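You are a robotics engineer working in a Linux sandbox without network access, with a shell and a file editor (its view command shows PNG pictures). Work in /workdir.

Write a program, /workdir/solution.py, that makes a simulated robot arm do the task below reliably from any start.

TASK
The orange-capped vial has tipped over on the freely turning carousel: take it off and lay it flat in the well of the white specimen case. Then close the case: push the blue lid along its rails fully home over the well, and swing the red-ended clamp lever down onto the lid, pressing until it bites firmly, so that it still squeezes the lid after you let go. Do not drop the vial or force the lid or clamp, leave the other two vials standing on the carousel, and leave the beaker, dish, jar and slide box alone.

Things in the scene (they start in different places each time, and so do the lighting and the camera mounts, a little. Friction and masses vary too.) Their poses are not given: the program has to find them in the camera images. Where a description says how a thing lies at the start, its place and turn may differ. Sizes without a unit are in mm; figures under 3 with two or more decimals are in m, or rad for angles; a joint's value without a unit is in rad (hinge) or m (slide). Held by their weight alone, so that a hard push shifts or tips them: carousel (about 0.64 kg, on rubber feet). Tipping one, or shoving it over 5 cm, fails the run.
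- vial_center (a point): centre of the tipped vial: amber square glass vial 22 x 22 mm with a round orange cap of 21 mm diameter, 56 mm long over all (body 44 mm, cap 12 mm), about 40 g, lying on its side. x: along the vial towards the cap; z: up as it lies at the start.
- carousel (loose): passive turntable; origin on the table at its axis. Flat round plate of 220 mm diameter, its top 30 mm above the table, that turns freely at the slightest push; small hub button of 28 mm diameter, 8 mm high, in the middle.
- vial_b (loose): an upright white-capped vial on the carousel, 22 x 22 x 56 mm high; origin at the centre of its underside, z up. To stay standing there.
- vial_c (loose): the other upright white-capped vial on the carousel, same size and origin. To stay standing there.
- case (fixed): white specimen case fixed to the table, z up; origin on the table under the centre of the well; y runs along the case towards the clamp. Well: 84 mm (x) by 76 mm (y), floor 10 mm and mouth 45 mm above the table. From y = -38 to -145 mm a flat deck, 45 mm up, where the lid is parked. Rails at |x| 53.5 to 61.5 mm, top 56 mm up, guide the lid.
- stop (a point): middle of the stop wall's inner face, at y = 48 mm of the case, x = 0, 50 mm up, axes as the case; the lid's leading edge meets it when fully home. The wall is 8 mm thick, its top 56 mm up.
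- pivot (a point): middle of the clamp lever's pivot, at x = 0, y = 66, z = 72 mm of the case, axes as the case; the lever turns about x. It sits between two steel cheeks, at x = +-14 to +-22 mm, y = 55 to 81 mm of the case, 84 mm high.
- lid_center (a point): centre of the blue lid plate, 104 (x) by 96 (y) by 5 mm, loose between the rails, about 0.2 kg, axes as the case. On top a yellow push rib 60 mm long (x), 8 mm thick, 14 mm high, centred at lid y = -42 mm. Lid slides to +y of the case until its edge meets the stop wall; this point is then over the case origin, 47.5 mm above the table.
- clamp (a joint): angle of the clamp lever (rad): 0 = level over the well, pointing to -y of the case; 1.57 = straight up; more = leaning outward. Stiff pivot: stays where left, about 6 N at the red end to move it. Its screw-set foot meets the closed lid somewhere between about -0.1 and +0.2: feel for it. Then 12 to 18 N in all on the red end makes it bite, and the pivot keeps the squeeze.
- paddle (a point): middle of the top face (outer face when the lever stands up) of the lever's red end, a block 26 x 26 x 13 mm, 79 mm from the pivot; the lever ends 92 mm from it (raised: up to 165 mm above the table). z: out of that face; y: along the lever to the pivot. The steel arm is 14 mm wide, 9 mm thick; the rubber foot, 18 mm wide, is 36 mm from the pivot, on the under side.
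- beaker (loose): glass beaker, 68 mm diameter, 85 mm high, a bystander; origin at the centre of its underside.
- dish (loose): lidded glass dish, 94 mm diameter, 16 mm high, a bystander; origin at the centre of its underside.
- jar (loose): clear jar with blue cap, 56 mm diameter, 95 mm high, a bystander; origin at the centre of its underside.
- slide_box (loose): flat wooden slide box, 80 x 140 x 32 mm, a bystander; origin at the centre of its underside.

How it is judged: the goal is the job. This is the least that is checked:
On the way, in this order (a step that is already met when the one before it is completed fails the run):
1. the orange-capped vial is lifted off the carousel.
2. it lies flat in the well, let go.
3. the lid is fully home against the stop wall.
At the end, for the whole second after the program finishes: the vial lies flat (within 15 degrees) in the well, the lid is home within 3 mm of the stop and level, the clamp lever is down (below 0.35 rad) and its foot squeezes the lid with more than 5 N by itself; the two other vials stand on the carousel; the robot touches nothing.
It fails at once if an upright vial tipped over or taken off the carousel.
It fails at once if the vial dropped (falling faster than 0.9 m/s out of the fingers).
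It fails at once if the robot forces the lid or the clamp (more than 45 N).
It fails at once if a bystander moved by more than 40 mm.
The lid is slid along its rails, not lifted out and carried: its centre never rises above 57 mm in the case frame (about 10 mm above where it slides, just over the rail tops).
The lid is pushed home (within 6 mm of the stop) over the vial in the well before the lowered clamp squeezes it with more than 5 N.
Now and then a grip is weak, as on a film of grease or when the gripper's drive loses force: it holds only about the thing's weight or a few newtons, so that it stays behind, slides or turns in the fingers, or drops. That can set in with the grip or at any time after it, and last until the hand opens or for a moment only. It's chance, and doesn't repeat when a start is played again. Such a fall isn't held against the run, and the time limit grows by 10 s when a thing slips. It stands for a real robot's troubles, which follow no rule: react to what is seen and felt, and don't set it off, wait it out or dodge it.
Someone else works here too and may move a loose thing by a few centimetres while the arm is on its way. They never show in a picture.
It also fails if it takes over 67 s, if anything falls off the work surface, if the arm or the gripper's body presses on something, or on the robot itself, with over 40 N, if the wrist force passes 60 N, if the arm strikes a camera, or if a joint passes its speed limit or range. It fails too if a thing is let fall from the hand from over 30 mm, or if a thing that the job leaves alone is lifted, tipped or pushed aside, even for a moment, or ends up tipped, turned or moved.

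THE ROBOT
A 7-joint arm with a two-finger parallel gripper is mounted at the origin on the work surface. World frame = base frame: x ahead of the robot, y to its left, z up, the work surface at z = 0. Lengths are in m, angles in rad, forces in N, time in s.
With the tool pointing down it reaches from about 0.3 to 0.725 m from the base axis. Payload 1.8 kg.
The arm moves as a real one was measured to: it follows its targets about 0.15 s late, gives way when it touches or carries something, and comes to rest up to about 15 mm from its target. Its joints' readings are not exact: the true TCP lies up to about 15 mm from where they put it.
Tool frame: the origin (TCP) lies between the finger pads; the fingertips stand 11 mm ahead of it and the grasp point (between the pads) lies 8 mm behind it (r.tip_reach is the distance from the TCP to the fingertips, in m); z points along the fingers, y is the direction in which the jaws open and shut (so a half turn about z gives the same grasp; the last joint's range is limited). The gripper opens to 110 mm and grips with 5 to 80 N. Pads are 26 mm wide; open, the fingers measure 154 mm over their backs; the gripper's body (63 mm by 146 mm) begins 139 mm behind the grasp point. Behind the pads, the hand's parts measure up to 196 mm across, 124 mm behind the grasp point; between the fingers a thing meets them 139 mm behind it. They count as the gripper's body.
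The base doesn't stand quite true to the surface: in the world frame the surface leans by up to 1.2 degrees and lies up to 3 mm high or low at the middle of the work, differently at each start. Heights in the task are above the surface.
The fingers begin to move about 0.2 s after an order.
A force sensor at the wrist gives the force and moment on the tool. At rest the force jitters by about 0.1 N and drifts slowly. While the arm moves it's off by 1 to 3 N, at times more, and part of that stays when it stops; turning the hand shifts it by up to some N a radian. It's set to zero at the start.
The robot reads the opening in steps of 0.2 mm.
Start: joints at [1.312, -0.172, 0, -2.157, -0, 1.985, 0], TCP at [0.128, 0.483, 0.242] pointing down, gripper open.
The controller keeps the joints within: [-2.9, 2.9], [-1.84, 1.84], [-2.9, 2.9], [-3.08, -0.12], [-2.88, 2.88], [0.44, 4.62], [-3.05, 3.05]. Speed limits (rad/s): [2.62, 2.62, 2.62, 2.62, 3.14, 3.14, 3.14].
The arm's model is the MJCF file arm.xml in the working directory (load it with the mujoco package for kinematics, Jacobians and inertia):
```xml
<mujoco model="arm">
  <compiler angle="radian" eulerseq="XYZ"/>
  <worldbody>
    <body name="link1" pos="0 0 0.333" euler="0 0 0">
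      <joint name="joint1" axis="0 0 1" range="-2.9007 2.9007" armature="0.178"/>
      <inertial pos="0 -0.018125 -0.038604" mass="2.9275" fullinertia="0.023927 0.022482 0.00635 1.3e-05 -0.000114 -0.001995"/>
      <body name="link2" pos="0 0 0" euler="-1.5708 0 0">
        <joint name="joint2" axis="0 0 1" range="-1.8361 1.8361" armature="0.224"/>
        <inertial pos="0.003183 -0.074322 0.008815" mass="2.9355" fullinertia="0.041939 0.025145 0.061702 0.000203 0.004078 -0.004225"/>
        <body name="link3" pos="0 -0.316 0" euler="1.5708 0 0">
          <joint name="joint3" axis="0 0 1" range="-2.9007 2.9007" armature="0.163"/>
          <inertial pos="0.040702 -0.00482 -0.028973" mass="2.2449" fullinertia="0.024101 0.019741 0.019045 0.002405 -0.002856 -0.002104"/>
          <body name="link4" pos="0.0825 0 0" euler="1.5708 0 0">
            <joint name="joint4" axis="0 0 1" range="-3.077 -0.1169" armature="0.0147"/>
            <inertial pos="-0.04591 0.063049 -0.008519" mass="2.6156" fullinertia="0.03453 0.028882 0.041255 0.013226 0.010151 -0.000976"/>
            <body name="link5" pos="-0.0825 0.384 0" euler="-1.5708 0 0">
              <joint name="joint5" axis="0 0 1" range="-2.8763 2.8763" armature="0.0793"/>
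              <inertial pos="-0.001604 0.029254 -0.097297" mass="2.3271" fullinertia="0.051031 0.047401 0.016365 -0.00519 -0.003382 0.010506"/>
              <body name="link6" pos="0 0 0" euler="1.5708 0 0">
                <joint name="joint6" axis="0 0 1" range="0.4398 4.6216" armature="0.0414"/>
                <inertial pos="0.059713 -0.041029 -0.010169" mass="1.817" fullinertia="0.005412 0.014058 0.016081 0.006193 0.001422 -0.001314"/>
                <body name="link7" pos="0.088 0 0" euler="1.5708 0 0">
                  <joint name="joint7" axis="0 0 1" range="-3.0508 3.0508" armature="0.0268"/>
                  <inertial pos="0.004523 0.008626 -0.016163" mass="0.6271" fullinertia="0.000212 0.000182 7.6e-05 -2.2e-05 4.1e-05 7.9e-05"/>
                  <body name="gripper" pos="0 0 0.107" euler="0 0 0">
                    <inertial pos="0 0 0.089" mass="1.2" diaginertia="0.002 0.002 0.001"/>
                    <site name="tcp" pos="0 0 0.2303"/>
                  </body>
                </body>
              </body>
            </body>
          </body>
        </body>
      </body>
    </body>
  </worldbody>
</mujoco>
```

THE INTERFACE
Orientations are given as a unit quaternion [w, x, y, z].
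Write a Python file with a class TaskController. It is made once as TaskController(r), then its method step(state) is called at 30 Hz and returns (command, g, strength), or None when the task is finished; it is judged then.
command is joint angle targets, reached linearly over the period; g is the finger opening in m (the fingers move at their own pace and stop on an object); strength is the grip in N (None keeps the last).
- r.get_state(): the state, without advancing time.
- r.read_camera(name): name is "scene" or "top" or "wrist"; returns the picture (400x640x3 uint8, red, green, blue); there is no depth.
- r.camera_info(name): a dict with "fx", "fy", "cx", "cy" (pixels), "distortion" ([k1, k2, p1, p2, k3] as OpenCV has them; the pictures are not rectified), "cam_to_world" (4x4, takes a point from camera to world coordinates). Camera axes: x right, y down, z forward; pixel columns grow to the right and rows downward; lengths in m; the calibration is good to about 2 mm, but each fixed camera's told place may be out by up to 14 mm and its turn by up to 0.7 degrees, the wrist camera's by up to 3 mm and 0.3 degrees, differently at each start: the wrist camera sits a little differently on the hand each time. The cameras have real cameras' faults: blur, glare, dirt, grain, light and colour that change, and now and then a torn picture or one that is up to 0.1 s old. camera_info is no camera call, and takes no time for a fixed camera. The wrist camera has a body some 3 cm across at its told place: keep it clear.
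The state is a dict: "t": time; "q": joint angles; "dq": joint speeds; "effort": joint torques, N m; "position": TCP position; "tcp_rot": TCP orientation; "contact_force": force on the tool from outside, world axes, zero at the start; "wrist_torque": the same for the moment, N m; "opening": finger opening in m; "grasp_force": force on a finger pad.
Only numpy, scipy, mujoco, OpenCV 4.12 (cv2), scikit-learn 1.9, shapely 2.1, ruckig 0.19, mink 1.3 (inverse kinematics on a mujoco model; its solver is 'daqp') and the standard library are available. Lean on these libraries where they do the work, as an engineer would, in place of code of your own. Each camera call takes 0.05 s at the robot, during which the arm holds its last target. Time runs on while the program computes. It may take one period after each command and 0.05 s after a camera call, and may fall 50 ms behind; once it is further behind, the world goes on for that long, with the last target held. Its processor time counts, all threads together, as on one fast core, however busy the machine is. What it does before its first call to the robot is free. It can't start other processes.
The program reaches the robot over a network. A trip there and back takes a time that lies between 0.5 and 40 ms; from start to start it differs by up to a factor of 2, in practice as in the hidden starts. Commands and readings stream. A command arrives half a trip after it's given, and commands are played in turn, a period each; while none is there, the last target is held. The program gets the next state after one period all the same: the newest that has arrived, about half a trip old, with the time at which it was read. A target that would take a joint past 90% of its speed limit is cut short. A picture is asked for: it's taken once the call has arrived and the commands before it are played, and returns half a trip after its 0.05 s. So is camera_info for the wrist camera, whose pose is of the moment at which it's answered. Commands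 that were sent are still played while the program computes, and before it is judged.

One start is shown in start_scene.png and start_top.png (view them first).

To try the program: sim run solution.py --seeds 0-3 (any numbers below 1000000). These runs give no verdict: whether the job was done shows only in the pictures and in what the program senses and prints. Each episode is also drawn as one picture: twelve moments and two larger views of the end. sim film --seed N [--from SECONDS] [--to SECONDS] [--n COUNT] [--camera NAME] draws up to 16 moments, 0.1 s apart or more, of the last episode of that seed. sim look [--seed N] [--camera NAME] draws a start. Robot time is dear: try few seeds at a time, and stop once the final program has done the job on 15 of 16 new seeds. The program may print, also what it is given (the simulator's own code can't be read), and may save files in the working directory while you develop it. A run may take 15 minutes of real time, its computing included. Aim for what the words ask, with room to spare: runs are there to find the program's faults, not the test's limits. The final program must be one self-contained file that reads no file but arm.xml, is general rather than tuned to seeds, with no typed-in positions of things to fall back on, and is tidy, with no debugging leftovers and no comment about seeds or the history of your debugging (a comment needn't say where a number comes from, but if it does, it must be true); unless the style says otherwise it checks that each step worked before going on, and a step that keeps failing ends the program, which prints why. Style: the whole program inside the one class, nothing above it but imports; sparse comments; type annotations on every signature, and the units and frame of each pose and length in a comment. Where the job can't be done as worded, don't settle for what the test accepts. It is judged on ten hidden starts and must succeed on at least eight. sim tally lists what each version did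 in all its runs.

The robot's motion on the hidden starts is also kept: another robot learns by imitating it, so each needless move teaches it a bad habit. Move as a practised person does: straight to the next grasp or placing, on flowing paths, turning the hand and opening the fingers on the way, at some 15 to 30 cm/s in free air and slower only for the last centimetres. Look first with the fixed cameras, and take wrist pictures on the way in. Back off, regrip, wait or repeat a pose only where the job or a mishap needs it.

```bash
cd /workdir; ls -la; cat arm.xml | head -5; sim --help; nproc; python -V
```

View /workdir/start_scene.png

View /workdir/start_top.png

```text
total 776
drwxr-xr-x  3 agent agent   4096 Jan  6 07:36 .
drwxr-xr-x 23 root  root    4096 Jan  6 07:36 ..
-rw-r--r--  1 agent agent   2520 Jan  1  1970 arm.xml
drwxr-xr-x  2 agent agent   4096 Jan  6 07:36 pics
-rw-r--r--  1 agent agent 513941 Jan  1  1970 start_scene.png
-rw-r--r--  1 agent agent 258731 Jan  1  1970 start_top.png
<mujoco model="arm">
  <compiler angle="radian" eulerseq="XYZ"/>
  <worldbody>
    <body name="link1" pos="0 0 0.333" euler="0 0 0">
      <joint name="joint1" axis="0 0 1" range="-2.9007 2.9007" armature="0.178"/>
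usage: sim [-h] {run,look,film,tally} ...

positional arguments:
  {run,look,film,tally}

options:
  -h, --help            show this help message and exit
4
Python 3.13.15
```

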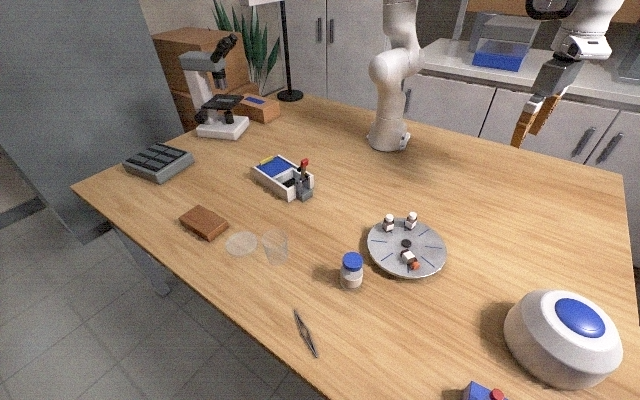

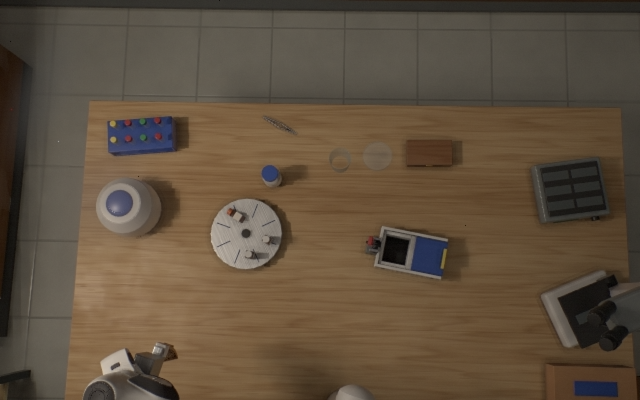

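```bash
cd /workdir; sim run --help; sim look --help; sim film --help; sim tally --help; ls pics; pip list 2>/dev/null
```

```text
usage: sim run [-h] [--seeds SEEDS] [--film] program

positional arguments:
  program

options:
  -h, --help     show this help message and exit
  --seeds SEEDS
  --film
usage: sim look [-h] [--seed SEED] [--camera CAMERA]

options:
  -h, --help       show this help message and exit
  --seed SEED
  --camera CAMERA
usage: sim film [-h] [--seed SEED] [--from START] [--to STOP] [--n N]
                [--camera CAMERA]

options:
  -h, --help       show this help message and exit
  --seed SEED
  --from START
  --to STOP
  --n N
  --camera CAMERA
usage: sim tally [-h] [program]

positional arguments:
  program

options:
  -h, --help  show this help message and exit
```

```bash
cd /workdir; for s in 1 2; do sim look --seed $s; done; sim look --seed 1 --camera wrist; sim look --seed 1 --camera top; ls -la pics
```

```text
picture: /workdir/pics/look_1.png
picture: /workdir/pics/look_2.png
picture: /workdir/pics/look_3.png
picture: /workdir/pics/look_4.png
total 1104
drwxr-xr-x 2 agent agent   4096 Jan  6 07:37 .
drwxr-xr-x 3 agent agent   4096 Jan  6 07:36 ..
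-rw-r--r-- 1 agent agent 313716 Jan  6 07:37 look_1.png
-rw-r--r-- 1 agent agent 306709 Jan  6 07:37 look_2.png
-rw-r--r-- 1 agent agent 259927 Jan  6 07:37 look_3.png
-rw-r--r-- 1 agent agent 235412 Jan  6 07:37 look_4.png
```

View /workdir/pics/look_1.png

View /workdir/pics/look_2.png

View /workdir/pics/look_3.png

View /workdir/pics/look_4.png

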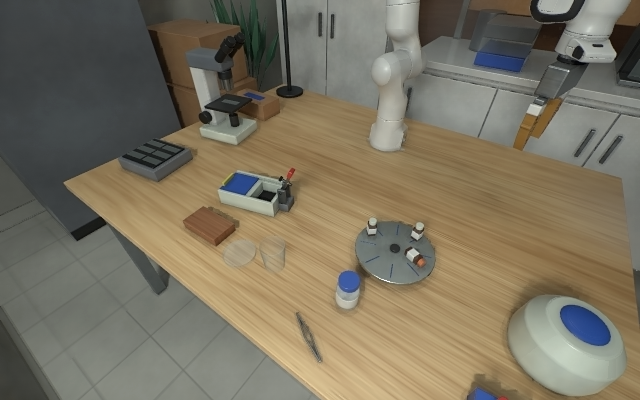

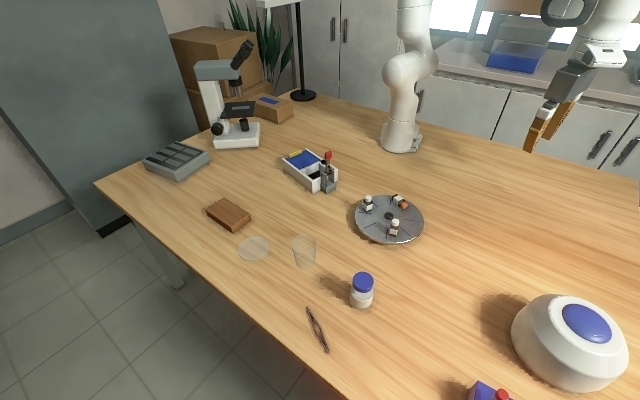

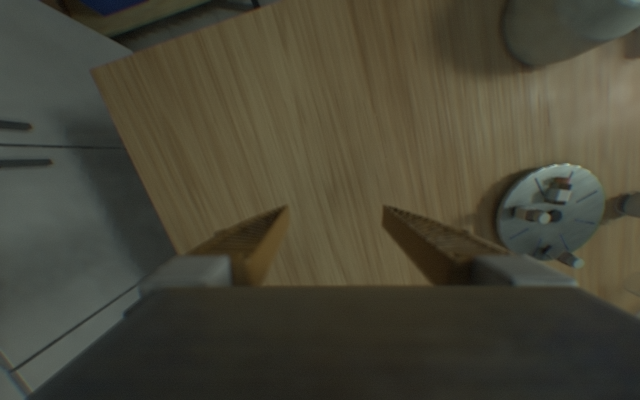

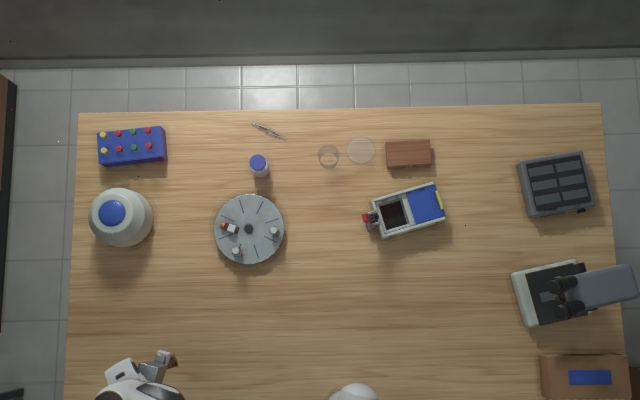

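```bash
cd /workdir; mkdir -p data dev; cat > dev/probe0.py <<'E'
import numpy as np, pickle, time, os
class TaskController:
    def __init__(s, r):
        s.r=r
    def step(s, st):
        r=s.r
        d={'st':st,'tip':r.tip_reach}
        for n in ('top','scene','wrist'):
            d[n]=[r.read_camera(n) for _ in range(2)]
            d[n+'_i']=r.camera_info(n)
        k=len([f for f in os.listdir('/workdir/data') if f.startswith('start')])
        pickle.dump(d,open(f'/workdir/data/start_{time.time_ns()}.pk','wb'))
        np.set_printoptions(precision=4,suppress=True)
        print(st, r.get_state()['t'],[a for a in dir(r) if a[0]!='_'])
        for n in ('top','scene','wrist'): print(n,d[n+'_i'])
        return None
E
time sim run dev/probe0.py --seeds 0-1; ls data pics
```

```text
seed 0: ran (1.63 s)
  peaks (forces smoothed over 0.04 s; joint_speed as a share of its limit): {'wrist_N': 0.03, 'joint_speed': 0.0}
  printed:
    {'t': 0.0, 'q': array([ 1.312 , -0.1723, -0.    , -2.1584, -0.    ,  1.9853,  0.    ]), 'dq': array([-0.0039, -0.0015, -0.0033, -0.0004,  0.0016,  0.0055,  0.0004]), 'effort': array([ -0.0905, -27.4391,  -0.2525,  25.2986,   0.7626,   2.6586,
             0.0497]), 'position': array([0.1278, 0.4829, 0.2417]), 'tcp_rot': array([ 0.0002,  0.7924,  0.6099, -0.0003]), 'contact_force': array([0., 0., 0.]), 'wrist_torque': array([-0.0018, -0.0012, -0.0027]), 'grasp_force': 0.0, 'opening': 0.110589} 0.3333 ['Unreachable', 'camera_info', 'get_state', 'read_camera', 'tip_reach']
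    top {'fx': 600.9, 'fy': 600.9, 'cx': 331.6, 'cy': 211.7, 'distortion': array([0.0297, 0.    , 0.    , 0.    , 0.    ]), 'cam_to_world': array([[-0.013 , -0.9879,  0.1547,  0.3205],
           [-0.9999,  0.0146,  0.0091,  0.0091],
           [-0.0112, -0.1545, -0.9879,  1.8618],
           [ 0.    ,  0.    ,  0.    ,  1.    ]])}
    scene {'fx': 290.55555555555554, 'fy': 290.55555555555554, 'cx': 319.77777777777777, 'cy': 199.77777777777777, 'distortion': array([0., 0., 0., 0., 0.]), 'cam_to_world': array([[-0.6082,  0.529 , -0.5918,  1.0984],
           [ 0.7934,  0.427 , -0.4338,  0.4242],
           [ 0.0233, -0.7334, -0.6794,  0.7121],
           [ 0.    ,  0.    ,  0.    ,  1.    ]])}
    wrist {'fx': 196.03333333333333, 'fy': 195.86666666666667, 'cx': 321.8, 'cy': 196.42666666666665, 'distortion': array([0., 0., 0., 0., 0.]), 'cam_to_world': array([[ 0.9666, -0.2511, -0.0522,  0.1289],
           [-0.2564, -0.9461, -0.1977,  0.5533],
           [ 0.0003,  0.2045, -0.9789,  0.4525],
           [ 0.    ,  0.    ,  0.    ,  1.    ]])}
seed 1: ran (1.63 s)
  peaks (forces smoothed over 0.04 s; joint_speed as a share of its limit): {'wrist_N': 0.05, 'joint_speed': 0.0}
  printed:
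    {'t': 0.0, 'q': array([ 1.312 , -0.1723,  0.    , -2.1584,  0.    ,  1.9854, -0.    ]), 'dq': array([-0.0032, -0.    ,  0.0039,  0.0035,  0.0021,  0.0033,  0.0016]), 'effort': array([ -0.4438, -26.9619,  -0.6655,  25.4068,   0.7516,   2.7109,
             0.0494]), 'position': array([0.1278, 0.4829, 0.2417]), 'tcp_rot': array([ 0.0002,  0.7924,  0.61  , -0.0003]), 'contact_force': array([0., 0., 0.]), 'wrist_torque': array([ 0.0027, -0.0061,  0.0018]), 'grasp_force': 0.0, 'opening': 0.110589} 0.3333 ['Unreachable', 'camera_info', 'get_state', 'read_camera', 'tip_reach']
    top {'fx': 600.9, 'fy': 600.9, 'cx': 331.6, 'cy': 211.7, 'distortion': array([0.0297, 0.    , 0.    , 0.    , 0.    ]), 'cam_to_world': array([[-0.0198, -0.9893,  0.1446,  0.3235],
           [-0.9998,  0.021 ,  0.0064,  0.0454],
           [-0.0094, -0.1445, -0.9895,  1.8784],
           [ 0.    ,  0.    ,  0.    ,  1.    ]])}
    scene {'fx': 290.55555555555554, 'fy': 290.55555555555554, 'cx': 319.77777777777777, 'cy': 199.77777777777777, 'distortion': array([0., 0., 0., 0., 0.]), 'cam_to_world': array([[-0.5783,  0.5271, -0.6227,  1.1153],
           [ 0.8156,  0.3899, -0.4274,  0.4138],
           [ 0.0175, -0.7551, -0.6554,  0.65  ],
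           [ 0.    ,  0.    ,  0.    ,  1.    ]])}
    wrist {'fx': 196.03333333333333, 'fy': 195.86666666666667, 'cx': 321.8, 'cy': 196.42666666666665, 'distortion': array([0., 0., 0., 0., 0.]), 'cam_to_world': array([[ 0.9666, -0.2511, -0.0521,  0.1289],
           [-0.2564, -0.9461, -0.1977,  0.5533],
           [ 0.0003,  0.2045, -0.9789,  0.4525],
           [ 0.    ,  0.    ,  0.    ,  1.    ]])}
2 run
data:
start_1799221050018929602.pk
start_1799221050460385628.pk

pics:
look_1.png
look_2.png
look_3.png
look_4.png

real	0m4.064s
user	0m0.025s
sys	0m0.004s
```

```bash
cd /workdir; sed -i '/print/d' dev/probe0.py; sim run dev/probe0.py --seeds 2-15 | grep -c ran; cat > dev/mont.py <<'E'
import pickle,glob,cv2,numpy as np
fs=sorted(glob.glob('data/start_*.pk'))
ims=[cv2.resize(pickle.load(open(f,'rb'))['top'][0][130:310,180:500,::-1],None,fx=1.5,fy=1.5,interpolation=cv2.INTER_CUBIC) for f in fs]
cv2.imwrite('pics/m.png',np.vstack([np.hstack(ims[i:i+4]) for i in range(0,16,4)]))
E
python dev/mont.py
```

View /workdir/pics/m.png

```text
14
```

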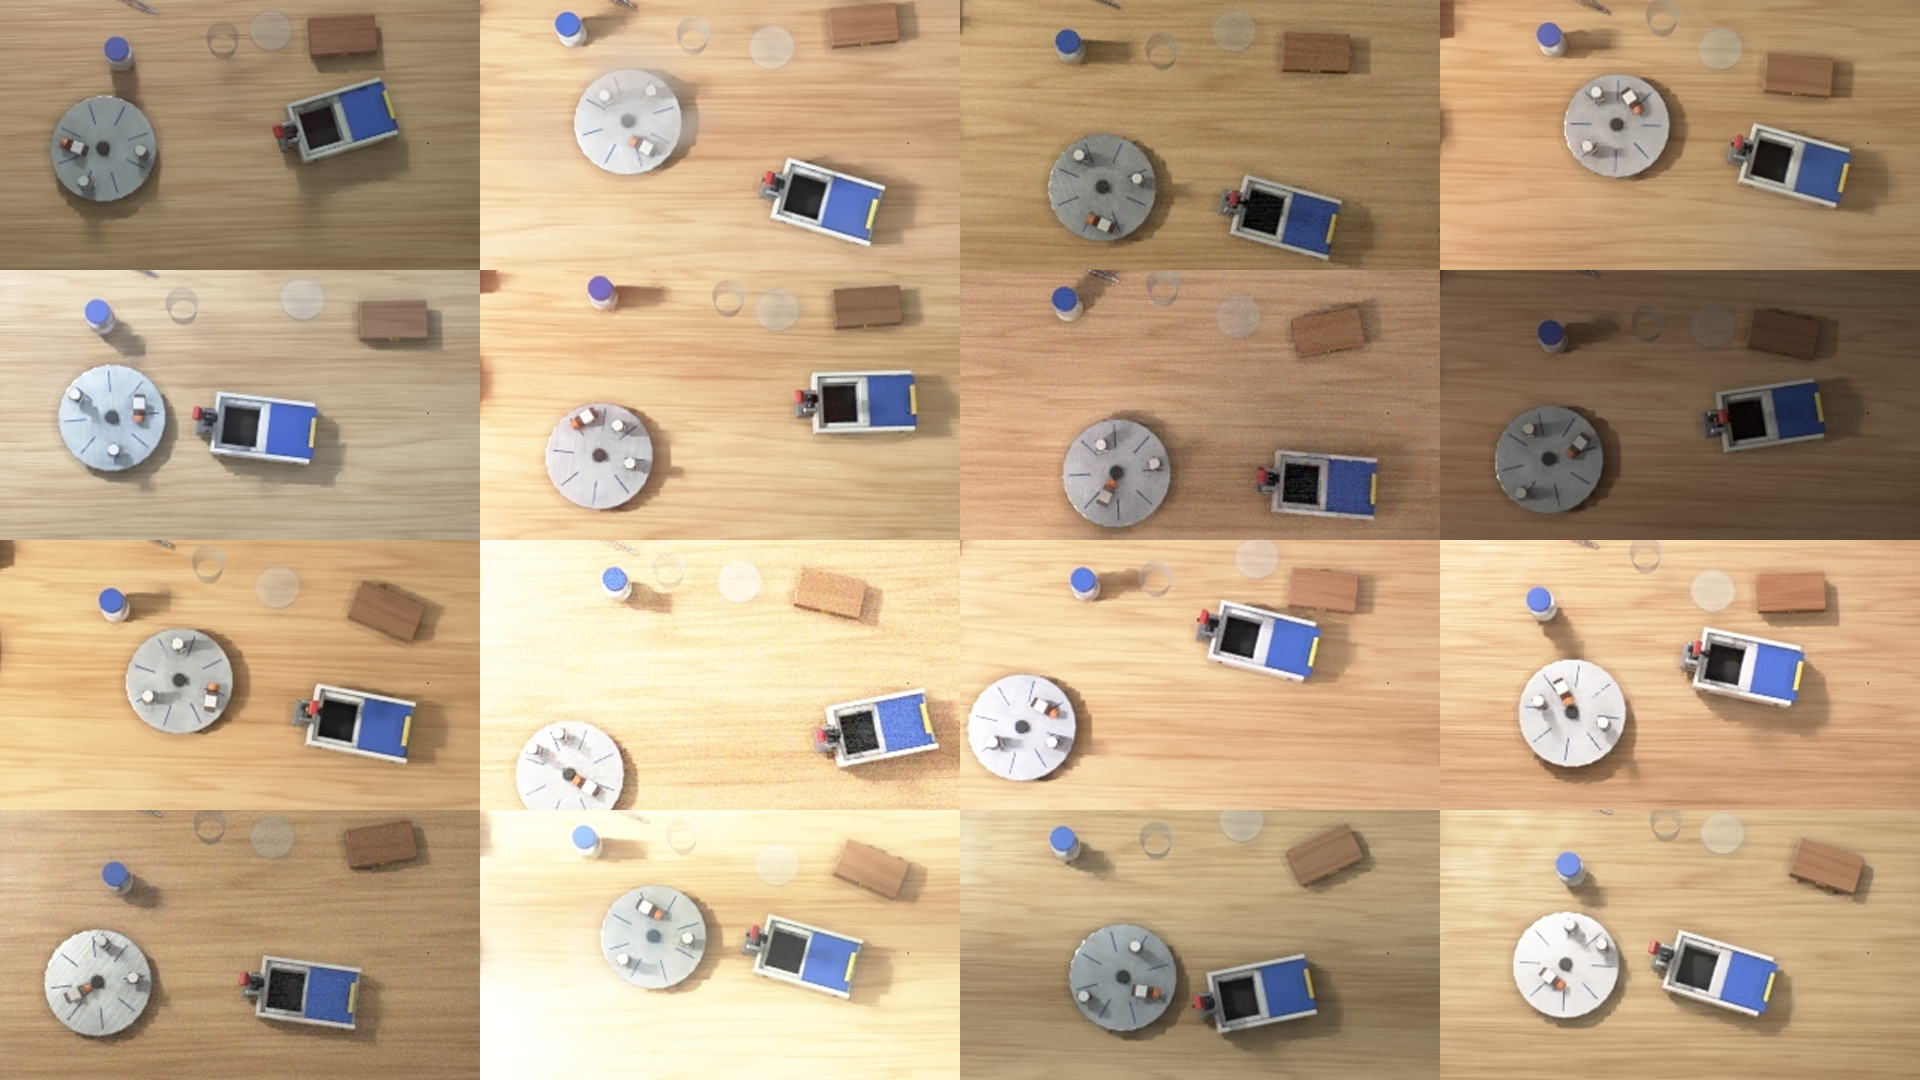

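```bash
cd /workdir; cat > dev/coarse.py <<'E'
import numpy as np, cv2
def project(cam,P):
    T=cam['cam_to_world']; c=(P-T[:3,3])@T[:3,:3]
    z=np.maximum(c[...,2],1e-3); x=c[...,0]/z; y=c[...,1]/z
    r2=x*x+y*y; k=cam['distortion']; f=1+r2*(k[0]+r2*k[1])
    return np.stack([cam['fx']*x*f+cam['cx'],cam['fy']*y*f+cam['cy']],-1)
def plan(img,cam,c,half,res,z):
    xs=c[0]+np.arange(-half[0],half[0]+1e-9,res); ys=c[1]+np.arange(-half[1],half[1]+1e-9,res)
    X,Y=np.meshgrid(xs,ys); P=np.stack([X,Y,np.full_like(X,z)],-1)
    uv=project(cam,P).astype(np.float32)
    return cv2.remap(img,uv[...,0],uv[...,1],cv2.INTER_LINEAR,borderMode=cv2.BORDER_REPLICATE),P
def find_case(img,cam):
    res=.006
    v,P=plan(cv2.GaussianBlur(img,(0,0),.8),cam,(.5,0),(.36,.6),res,.048)
    v=v.astype(np.float32); s=v.sum(2)+30
    blue=(v[...,2]-v[...,0])/s
    g=np.log(s); dark=cv2.blur(g,(41,41))-g
    f=np.dstack([blue*3,dark])
    n=27; X,Y=np.meshgrid(*[np.arange(-n,n+1)*res]*2)
    best=(-1,)
    for a in np.radians(np.arange(0,360,6)):
        x=X*np.cos(a)+Y*np.sin(a); y=-X*np.sin(a)+Y*np.cos(a)-.045
        t=np.zeros(X.shape+(2,),np.float32)
        t[(abs(x)<.062)&(y>-.148)&(y<.056)]=(.3,-.3)
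        t[(abs(x)<.052)&(abs(y+.092)<.044)]=(1.3,.2)
        t[(abs(x)<.04)&(abs(y)<.036)]=(.3,1.2)
        m=cv2.matchTemplate(f,t,cv2.TM_CCOEFF_NORMED); _,sc,_,l=cv2.minMaxLoc(m)
        if sc>best[0]: best=(sc,P[l[1]+n,l[0]+n,:2]+.045*np.array([-np.sin(a),np.cos(a)]),a)
    return best
def find_car(img,cam):
    res=.004
    v,P=plan(cv2.GaussianBlur(img,(0,0),.7),cam,(.5,0),(.4,.6),res,.03)
    v=v.astype(np.float32); s=v.sum(2)+30
    blue=(v[...,2]-v[...,0])/s
    n=33; X,Y=np.meshgrid(*[np.arange(-n,n+1)*res]*2); R=np.hypot(X,Y)
    m=cv2.matchTemplate(blue,(R<.11).astype(np.float32),cv2.TM_CCOEFF_NORMED)
    g=np.log(s); k=7
    h=cv2.matchTemplate(g,(R>.014).astype(np.float32)[n-k:n+k+1,n-k:n+k+1],cv2.TM_CCOEFF_NORMED)[n-k:-(n-k),n-k:-(n-k)]
    _,sc,_,l=cv2.minMaxLoc(m+.5*h)
    return sc,P[l[1]+n,l[0]+n,:2]
if __name__=='__main__':
    import pickle,glob,time
    cv2.setNumThreads(1)
    for f in sorted(glob.glob('data/start_*.pk')):
        d=pickle.load(open(f,'rb')); t=time.time()
        a=find_case(d['top'][0],d['top_i']); t1=time.time(); b=find_car(d['top'][0],d['top_i'])
        print(round(a[0],2),a[1].round(3),round(np.degrees(a[2])),round(b[0],2),b[1].round(3),round(t1-t,3),round(time.time()-t1,3))
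E
python dev/coarse.py
cat > dev/probe1.py <<'E'
import numpy as np, pickle, time, sys, mujoco
from scipy.spatial.transform import Rotation as Rot
E
sed '/__main__/,$d' dev/coarse.py >> dev/probe1.py
cat >> dev/probe1.py <<'E'
class TaskController:
    def __init__(s, r):
        s.r=r; s.m=mujoco.MjModel.from_xml_path('arm.xml'); s.d=mujoco.MjData(s.m); s.gen=None; s.log=[]; s.pics=[]; s.g=.11
    def ik(s,p):
        c,n=np.cos(p[3]),np.sin(p[3]); R=np.array([[c,n,0],[n,-c,0],[0,0,-1]]); q=s.q.copy(); J=np.zeros((6,7))
        for _ in range(4):
            s.d.qpos[:]=q; mujoco.mj_kinematics(s.m,s.d); mujoco.mj_comPos(s.m,s.d); mujoco.mj_jacSite(s.m,s.d,J[:3],J[3:],0)
            e=np.r_[p[:3]-s.d.site_xpos[0],Rot.from_matrix(R@s.d.site_xmat[0].reshape(3,3).T).as_rotvec()]
            k=[0,1,3,4,5,6]; q[k]+=np.linalg.solve(J[:,k],e)
        s.q=q; return q
    def move(s,p,T):
        p0=s.p.copy(); n=int(T*30)
        for i in range(1,n+1):
            u=i/n; s.p=p0+(np.array(p)-p0)*u**3*(10-15*u+6*u*u); yield
    def wait(s,T):
        for i in range(int(T*30)): yield
    def pic(s,tag,n='wrist'):
        t0=s.r.get_state()['t']; im=s.r.read_camera(n); st=s.r.get_state(); ci=s.r.camera_info(n)
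        s.pics.append(dict(tag=tag,img=im,cam=ci,st=st,t0=t0,t2=s.r.get_state()['t'],tstep=s.st['t']))
    def run(s):
        s.pic('top','top'); s.pic('w0')
        _,c,a=find_case(s.pics[0]['img'],s.pics[0]['cam']); _,k=find_car(s.pics[0]['img'],s.pics[0]['cam'])
        a=(a+np.pi)%(2*np.pi)-np.pi; s.coarse=(c,a,k)
        yield from s.move([*k,.18,1.3],2); yield from s.wait(.6); s.pic('car18'); s.g=.05
        yield from s.move([*k,.12,1.3],.8); yield from s.wait(.6); s.pic('car12'); s.g=.022
        yield from s.move([*k,.22,1.3],.8)
        y=a+np.pi/2
        yield from s.move([*c,.22,y],1.8); yield from s.wait(.6); s.pic('case22')
        yield from s.move([*(c-.015*np.array([np.cos(y),np.sin(y)])),.15,y],.8); yield from s.wait(.6); s.pic('case15')
        yield from s.move([*(c-.015*np.array([np.cos(y),np.sin(y)])),.095,y],.8); yield from s.wait(.6); s.pic('case9'); s.pic('scene','scene'); s.pic('top2','top')
        pickle.dump(dict(log=s.log,pics=s.pics,coarse=s.coarse),open(f'/workdir/data/p1_{time.time_ns()}.pk','wb'))
    def step(s, st):
        s.st=st
        if s.gen is None:
            s.q=st['q'].copy(); s.p=np.r_[st['position'],st['q'][0]]; s.gen=s.run()
        try: next(s.gen)
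        except StopIteration: return None
        q=s.ik(s.p); s.log.append((st,s.p.copy(),q.copy()))
        return q,s.g,20
E
sim run dev/probe1.py --seeds 0-2
```

```text
0.83 [ 0.582 -0.131] 18 1.4 [0.544 0.316] 0.129 0.009
0.88 [ 0.454 -0.167] 342 1.35 [0.616 0.188] 0.125 0.008
0.89 [ 0.431 -0.124] 348 1.4 [0.48  0.204] 0.124 0.007
0.85 [ 0.521 -0.166] 348 1.39 [0.596 0.152] 0.125 0.007
0.86 [0.523 0.003] 354 1.38 [0.548 0.264] 0.127 0.007
0.85 [ 0.566 -0.231] 0 1.37 [0.448 0.26 ] 0.126 0.007
0.89 [ 0.422 -0.213] 0 1.37 [0.44 0.16] 0.127 0.007
0.85 [ 0.551 -0.148] 12 1.4 [0.46  0.252] 0.126 0.007
0.9 [ 0.493 -0.171] 354 1.41 [0.568 0.148] 0.122 0.007
0.87 [ 0.467 -0.268] 12 1.26 [0.4   0.324] 0.122 0.007
0.84 [ 0.635 -0.082] 348 1.38 [0.44  0.368] 0.125 0.007
0.81 [ 0.605 -0.076] 348 1.35 [0.504 0.236] 0.121 0.006
0.88 [ 0.493 -0.069] 354 1.32 [0.512 0.316] 0.123 0.007
0.84 [ 0.55  -0.107] 342 1.26 [0.58 0.16] 0.122 0.007
0.86 [ 0.449 -0.07 ] 12 1.38 [0.484 0.168] 0.126 0.007
0.83 [ 0.509 -0.004] 348 1.39 [0.516 0.268] 0.126 0.007
seed 0: ran (12.0 s, 0.14 s of it while the program computed)
  peaks (forces smoothed over 0.04 s; joint_speed as a share of its limit): {'wrist_N': 2.33, 'joint_speed': 0.4}
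seed 1: ran (11.97 s, 0.12 s of it while the program computed)
  peaks (forces smoothed over 0.04 s; joint_speed as a share of its limit): {'wrist_N': 2.27, 'joint_speed': 0.45}
seed 2: ran (11.95 s, 0.14 s of it while the program computed)
  peaks (forces smoothed over 0.04 s; joint_speed as a share of its limit): {'wrist_N': 2.26, 'joint_speed': 0.35}
seed 0 drawn, picture: /workdir/pics/film_19_0.png
seed 1 drawn, picture: /workdir/pics/film_19_1.png
seed 2 drawn, picture: /workdir/pics/film_19_2.png
3 run
```

```bash
cd /workdir; cat > dev/m1.py <<'E'
import pickle,glob,cv2,numpy as np
np.set_printoptions(precision=4,suppress=True,linewidth=200)
fs=sorted(glob.glob('data/p1_*.pk'))
rows=[]
for f in fs:
    d=pickle.load(open(f,'rb')); p={x['tag']:x for x in d['pics']}
    rows.append(np.vstack([p[k]['img'][:300,:,::-1] for k in ('car18','car12','case22','case15','case9')]))
    for x in d['pics']: print(x['tag'],x['tstep'],x['t0'],x['st']['t'],x['t2'])
cv2.imwrite('pics/m.png',np.hstack(rows))
L=d['log']
for st,p,q in L[::6]: print(round(st['t'],3),p,(st['position']-p[:3])*1000,(st['q']-q)*1000,st['contact_force'].round(1),round(st['opening'],4))
E
python dev/m1.py
```

View /workdir/pics/m.png

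View /workdir/pics/film_19_0.png

```text
top 0.0 0.0 0.05 0.05
w0 0.0 0.05 0.1083 0.1083
car18 2.85 2.85 2.9083 2.9083
car12 4.3083 4.3083 4.3667 4.3667
case22 7.5667 7.5667 7.625 7.625
case15 9.025 9.025 9.0833 9.0833
case9 10.4833 10.4833 10.5333 10.5417
scene 10.4833 10.5417 10.5917 10.5917
top2 10.4833 10.5917 10.65 10.65
top 0.0 0.0 0.0583 0.0583
w0 0.0 0.0583 0.1083 0.1167
car18 2.8583 2.8583 2.9167 2.925
car12 4.325 4.325 4.3833 4.3917
case22 7.5917 7.5917 7.65 7.6583
case15 9.0583 9.0583 9.1167 9.125
case9 10.525 10.525 10.5833 10.5917
scene 10.525 10.5917 10.6417 10.6417
top2 10.525 10.6417 10.7 10.7
top 0.0 0.0 0.0583 0.0583
w0 0.0 0.0583 0.1083 0.1167
car18 2.8417 2.8417 2.9 2.9083
car12 4.3083 4.3083 4.3667 4.375
case22 7.575 7.575 7.6417 7.6417
case15 9.0417 9.0417 9.1 9.1
case9 10.5 10.5 10.5583 10.5667
scene 10.5 10.5667 10.6167 10.6167
top2 10.5 10.6167 10.675 10.675
0.0 [0.1278 0.4829 0.2417 1.312 ] [-0.0188  0.0075  0.0028] [ 0.0436  0.7029  0.      0.9246  0.0105 -0.9448  0.0324] [0. 0. 0.] 0.1106
0.442 [0.1333 0.4807 0.2408 1.3118] [-5.5267  2.1158  0.7126] [11.81    2.2683 -0.0118  4.4959  0.0129 -3.1767 11.6651] [-0.1 -0.1 -0. ] 0.1106
0.642 [0.1576 0.4709 0.2373 1.3111] [-25.652    9.7041   3.1911] [ 58.1336   6.607   -3.2657  16.1187   0.0037 -12.8227  62.2277] [-1.3  0.3 -0.5] 0.11
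0.842 [0.2052 0.4519 0.2302 1.3098] [-47.2591  17.1178   6.242 ] [111.963    2.7933 -11.0566  21.9547   0.0062 -30.9733 118.3445] [-1.8  0.9  0.2] 0.11
1.042 [0.2721 0.425  0.2203 1.3078] [-63.954   20.2573  10.1492] [152.5047 -29.1933 -21.3873  -0.8163   0.0074 -47.0749 155.4917] [-1.6  0.1  2.3] 0.11
1.242 [0.3489 0.3942 0.2089 1.3056] [-73.1406  21.0882  12.1322] [165.6702 -82.3063 -28.6162 -57.9461   0.0114 -35.7205 165.8975] [-1.   0.1 -0. ] 0.11
1.442 [0.4237 0.3642 0.1978 1.3035] [-72.8122  17.314   10.5678] [ 147.2927 -125.9658  -30.9159 -122.0734    0.0089   -6.1287  146.6075] [ 3.4  1.3 -1.7] 0.11
1.642 [0.485  0.3397 0.1887 1.3017] [-60.7809  11.6681   9.2564] [ 111.8771 -133.0432  -31.0605 -146.8553   -0.0072   17.6296  109.8913] [-1.1  2.4 -1.2] 0.11
1.842 [0.5249 0.3237 0.1828 1.3006] [-40.0151   4.3806   5.0376] [  74.0284 -103.2512  -31.0788 -128.2757    0.005    31.4559   69.7011] [1.1 0.2 2.8] 0.11
2.042 [0.5419 0.3168 0.1803 1.3001] [-15.4716  -0.879    0.1543] [ 42.7504 -54.9943 -30.3681 -80.2108   0.0052  39.3713  36.1508] [ 0.6 -0.1  0.2] 0.11
2.242 [0.544 0.316 0.18  1.3  ] [ 0.9425 -1.7144 -2.4449] [ 23.0028 -18.0789 -25.3439 -37.3302  -0.0028  40.347   17.8801] [ 1.8  0.3 -0.5] 0.11
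2.442 [0.544 0.316 0.18  1.3  ] [ 2.2918  0.3353 -1.7769] [ 20.5266 -11.5671 -21.2604 -26.1931   0.0074  35.2489  16.1571] [-0.2  0.2  0. ] 0.11
2.642 [0.544 0.316 0.18  1.3  ] [ 1.8558  0.6801 -1.465 ] [ 20.4073 -11.5626 -20.3554 -25.1177   0.0185  33.232   16.1453] [ 0.   0.3 -0.1] 0.11
2.842 [0.544 0.316 0.18  1.3  ] [ 1.9134  0.4629 -1.4436] [ 20.0831 -11.5793 -20.3703 -25.0379   0.0096  32.9446  16.1397] [-0.1  0.2 -0.1] 0.11
3.108 [0.544  0.316  0.1709 1.3   ] [1.896  0.4658 7.6327] [ 20.0862 -19.1413 -20.3551 -11.8655   0.0076  12.1489  16.1532] [-0.1  0.1 -0.1] 0.11
3.308 [0.544  0.316  0.1453 1.3   ] [ 0.0019 -0.712  26.3195] [ 20.0316 -33.6444 -20.3511  19.7764   0.006  -45.2786  16.1613] [-0.1  0.9  0.9] 0.0562
3.508 [0.544  0.316  0.1239 1.3   ] [-5.284  -4.2118 20.7023] [ 19.6872 -24.7069 -20.361   24.3188   0.0103 -68.5367  16.1697] [-1.4 -0.1  0.3] 0.0502
3.708 [0.544 0.316 0.12  1.3  ] [-4.6783 -4.0665 -0.0698] [ 19.6452   3.0428 -20.364    9.6287   0.0235 -29.9713  16.1385] [ 0.1  0.  -1.7] 0.05
3.908 [0.544 0.316 0.12  1.3  ] [-3.019  -3.1392 -2.6956] [ 19.6399   7.5823 -20.3753   8.1687   0.0062 -19.3983  16.1663] [-0.3  0.2 -0.1] 0.05
4.108 [0.544 0.316 0.12  1.3  ] [-2.7778 -3.0005 -2.63  ] [ 19.6384   7.579  -20.3726   8.1578  -0.0045 -18.5635  16.1697] [ 0.1  0.2 -0. ] 0.05
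4.308 [0.544  0.316  0.1201 1.3   ] [-2.7743 -3.0062 -2.6987] [ 19.6309   7.6597 -20.3809   8.0887   0.0103 -18.4121  16.1448] [0.  0.1 0. ] 0.05
4.575 [0.544  0.316  0.1352 1.3   ] [ -2.7119  -2.9408 -17.78  ] [ 19.6484  24.9387 -20.3599  -7.6243   0.0093  14.7572  16.1652] [ 0.1  0.1 -0.2] 0.05
4.775 [0.544  0.316  0.1778 1.3   ] [  4.4722   1.3183 -48.4303] [ 19.6409  57.104  -20.3549 -47.6779  -0.0084 108.6358  16.1519] [ 0.6 -0.5 -1.8] 0.023
4.975 [0.544  0.316  0.2135 1.3   ] [  9.2632   4.368  -38.0353] [ 19.617   35.1556 -20.3832 -55.4145  -0.0009 114.6007  16.1505] [-0.3 -0.6  1.4] 0.022
5.175 [0.544 0.316 0.22  1.3  ] [ 5.9818  2.768  -2.1968] [ 19.6894  -5.9345 -20.343  -20.6188   0.0085  42.2139  16.2357] [-0.4 -0.8  2.6] 0.022
5.375 [0.5447 0.3081 0.22   1.3104] [2.7421 9.1357 1.0177] [ 31.0547   2.2207 -20.3258   1.2023   0.0018  19.8536  37.7137] [-0.3  0.1 -0.6] 0.022
5.575 [0.5476 0.274  0.22   1.355 ] [ 1.9521 35.9282 -1.6104] [ 70.2034  45.7334 -20.3296  55.4892   0.0146   3.6833 111.8525] [0.6 1.7 0. ] 0.022
5.775 [0.5531 0.2095 0.22   1.4392] [ 5.3966 65.1143 -5.5669] [115.6355  97.4586 -20.3651 116.4136   0.0096 -17.6733 205.6909] [-0.   2.9 -1. ] 0.022
5.975 [0.5604 0.1233 0.22   1.552 ] [ 5.1775 79.7511 -4.1845] [152.1083  96.484  -23.5675 117.6431   0.0055 -33.0161 281.1   ] [-2.   0.4 -0.9] 0.022
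6.175 [0.5683 0.0312 0.22   1.6725] [-0.5154 78.4411 -1.7647] [166.9225  50.3088 -30.5471  64.4807   0.0084 -36.7149 308.6139] [-0.2  0.1  0.6] 0.022
6.375 [ 0.5751 -0.0493  0.22    1.7778] [-6.2109 64.8764 -1.662 ] [146.6787   1.7557 -33.3753   3.5113   0.0086 -27.7548 275.2139] [-1.5  0.9 -0.7] 0.022
6.575 [ 0.5798 -0.104   0.22    1.8494] [-10.7862  41.5876  -0.9896] [102.185  -33.7035 -33.5399 -42.4776   0.021   -7.6881 193.9825] [-1.6 -0.4  1.1] 0.022
6.775 [ 0.5818 -0.1281  0.22    1.8809] [-12.3269  16.083    0.3842] [ 56.4005 -38.7782 -33.4497 -47.7804   0.008    0.6724  98.4635] [-1.1 -0.6 -0.7] 0.022
6.975 [ 0.5821 -0.1312  0.22    1.885 ] [-7.5988  0.3628 -1.171 ] [ 26.2432 -16.701  -28.0384 -23.8273   0.0159   1.5967  32.6799] [-0.2 -0.1  0.2] 0.022
7.175 [ 0.5821 -0.1312  0.22    1.885 ] [-4.6857  1.2119 -1.7688] [ 22.0135  -8.9383 -21.4057 -15.331    0.0092   1.5684  19.7233] [-0.1  0.8 -0.3] 0.022
7.375 [ 0.5821 -0.1312  0.22    1.885 ] [-4.1205  1.9634 -1.3318] [ 21.7648  -8.9574 -19.7434 -14.4255   0.019    1.5888  18.3651] [-0.   0.3  0.1] 0.022
7.575 [ 0.5821 -0.1312  0.22    1.885 ] [-4.2166  1.5912 -1.2958] [ 21.1026  -8.992  -19.7319 -14.3721   0.0226   1.4746  17.4557] [ 0.1  0.2 -0.1] 0.022
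7.842 [ 0.5828 -0.1334  0.2093  1.885 ] [-4.9236  3.729   9.2802] [ 24.3527 -19.4003 -19.7475  -0.6205   0.009  -22.7467  20.6191] [-0.   0.5  0.3] 0.022
8.042 [ 0.5848 -0.1394  0.1796  1.885 ] [-8.1574  8.0869 31.0693] [ 30.228  -40.7608 -19.7515  30.0162   0.0088 -84.4267  26.7828] [-0.8  1.2  0.7] 0.022
8.242 [ 0.5864 -0.1445  0.1545  1.885 ] [-8.8672  6.4887 23.5303] [ 27.39   -31.5251 -19.7489  24.6864   0.0025 -79.1903  24.5751] [-0.3  1.1 -1.1] 0.022
8.442 [ 0.5867 -0.1455  0.15    1.885 ] [-6.7241  1.6428 -0.7761] [ 20.5547   4.1263 -19.7488   9.5558   0.0236 -31.6285  17.8106] [ 0.1  0.1 -2. ] 0.022
8.642 [ 0.5867 -0.1455  0.15    1.885 ] [-4.3299  0.7779 -3.625 ] [ 19.7357  10.1421 -19.3505   9.2421  -0.0034 -20.4426  16.7766] [0.  0.5 0.2] 0.022
8.842 [ 0.5867 -0.1455  0.15    1.885 ] [-4.0077  0.9413 -3.5575] [ 19.7424  10.1333 -18.9867   9.2371   0.0109 -19.6333  16.7759] [0.2 0.3 0. ] 0.022
9.042 [ 0.5867 -0.1455  0.15    1.885 ] [-4.011   0.9177 -3.5198] [ 19.7157  10.0956 -18.9971   9.2857   0.0064 -19.7149  16.7706] [ 0.1  0.4 -0. ] 0.022
9.3 [ 0.5867 -0.1455  0.1416  1.885 ] [-4.0047  0.9277  4.8165] [ 19.7411   0.934  -19.0038  19.1087   0.0071 -38.6949  16.7774] [0.2 0.4 0.1] 0.022
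9.5 [ 0.5867 -0.1455  0.1182  1.885 ] [-5.0903  1.1815 24.2521] [ 19.7372 -26.1424 -18.9956  34.307    0.0141 -80.8548  16.7792] [0.1 0.4 0.6] 0.022
9.7 [ 0.5867 -0.1455  0.0985  1.885 ] [-7.5738  1.6567 19.8808] [ 19.7298 -28.2635 -18.9908  20.4307   0.0216 -72.3676  16.7633] [0.9 0.  0.8] 0.022
9.9 [ 0.5867 -0.1455  0.095   1.885 ] [-6.859   1.3056  0.0215] [ 19.729    1.1347 -19.006    7.6561   0.0097 -31.5659  16.7731] [ 0.1  0.1 -1.4] 0.022
10.1 [ 0.5867 -0.1455  0.095   1.885 ] [-4.8791  0.8053 -2.6368] [ 19.734    6.8371 -18.9911   7.4862  -0.0092 -21.2639  16.7794] [ 0.7  0.4 -0. ] 0.022
10.3 [ 0.5867 -0.1455  0.095   1.885 ] [-4.6009  0.7398 -2.5639] [ 19.73     6.8332 -18.9915   7.4938   0.0153 -20.4353  16.7726] [0.4 0.3 0.1] 0.022
```

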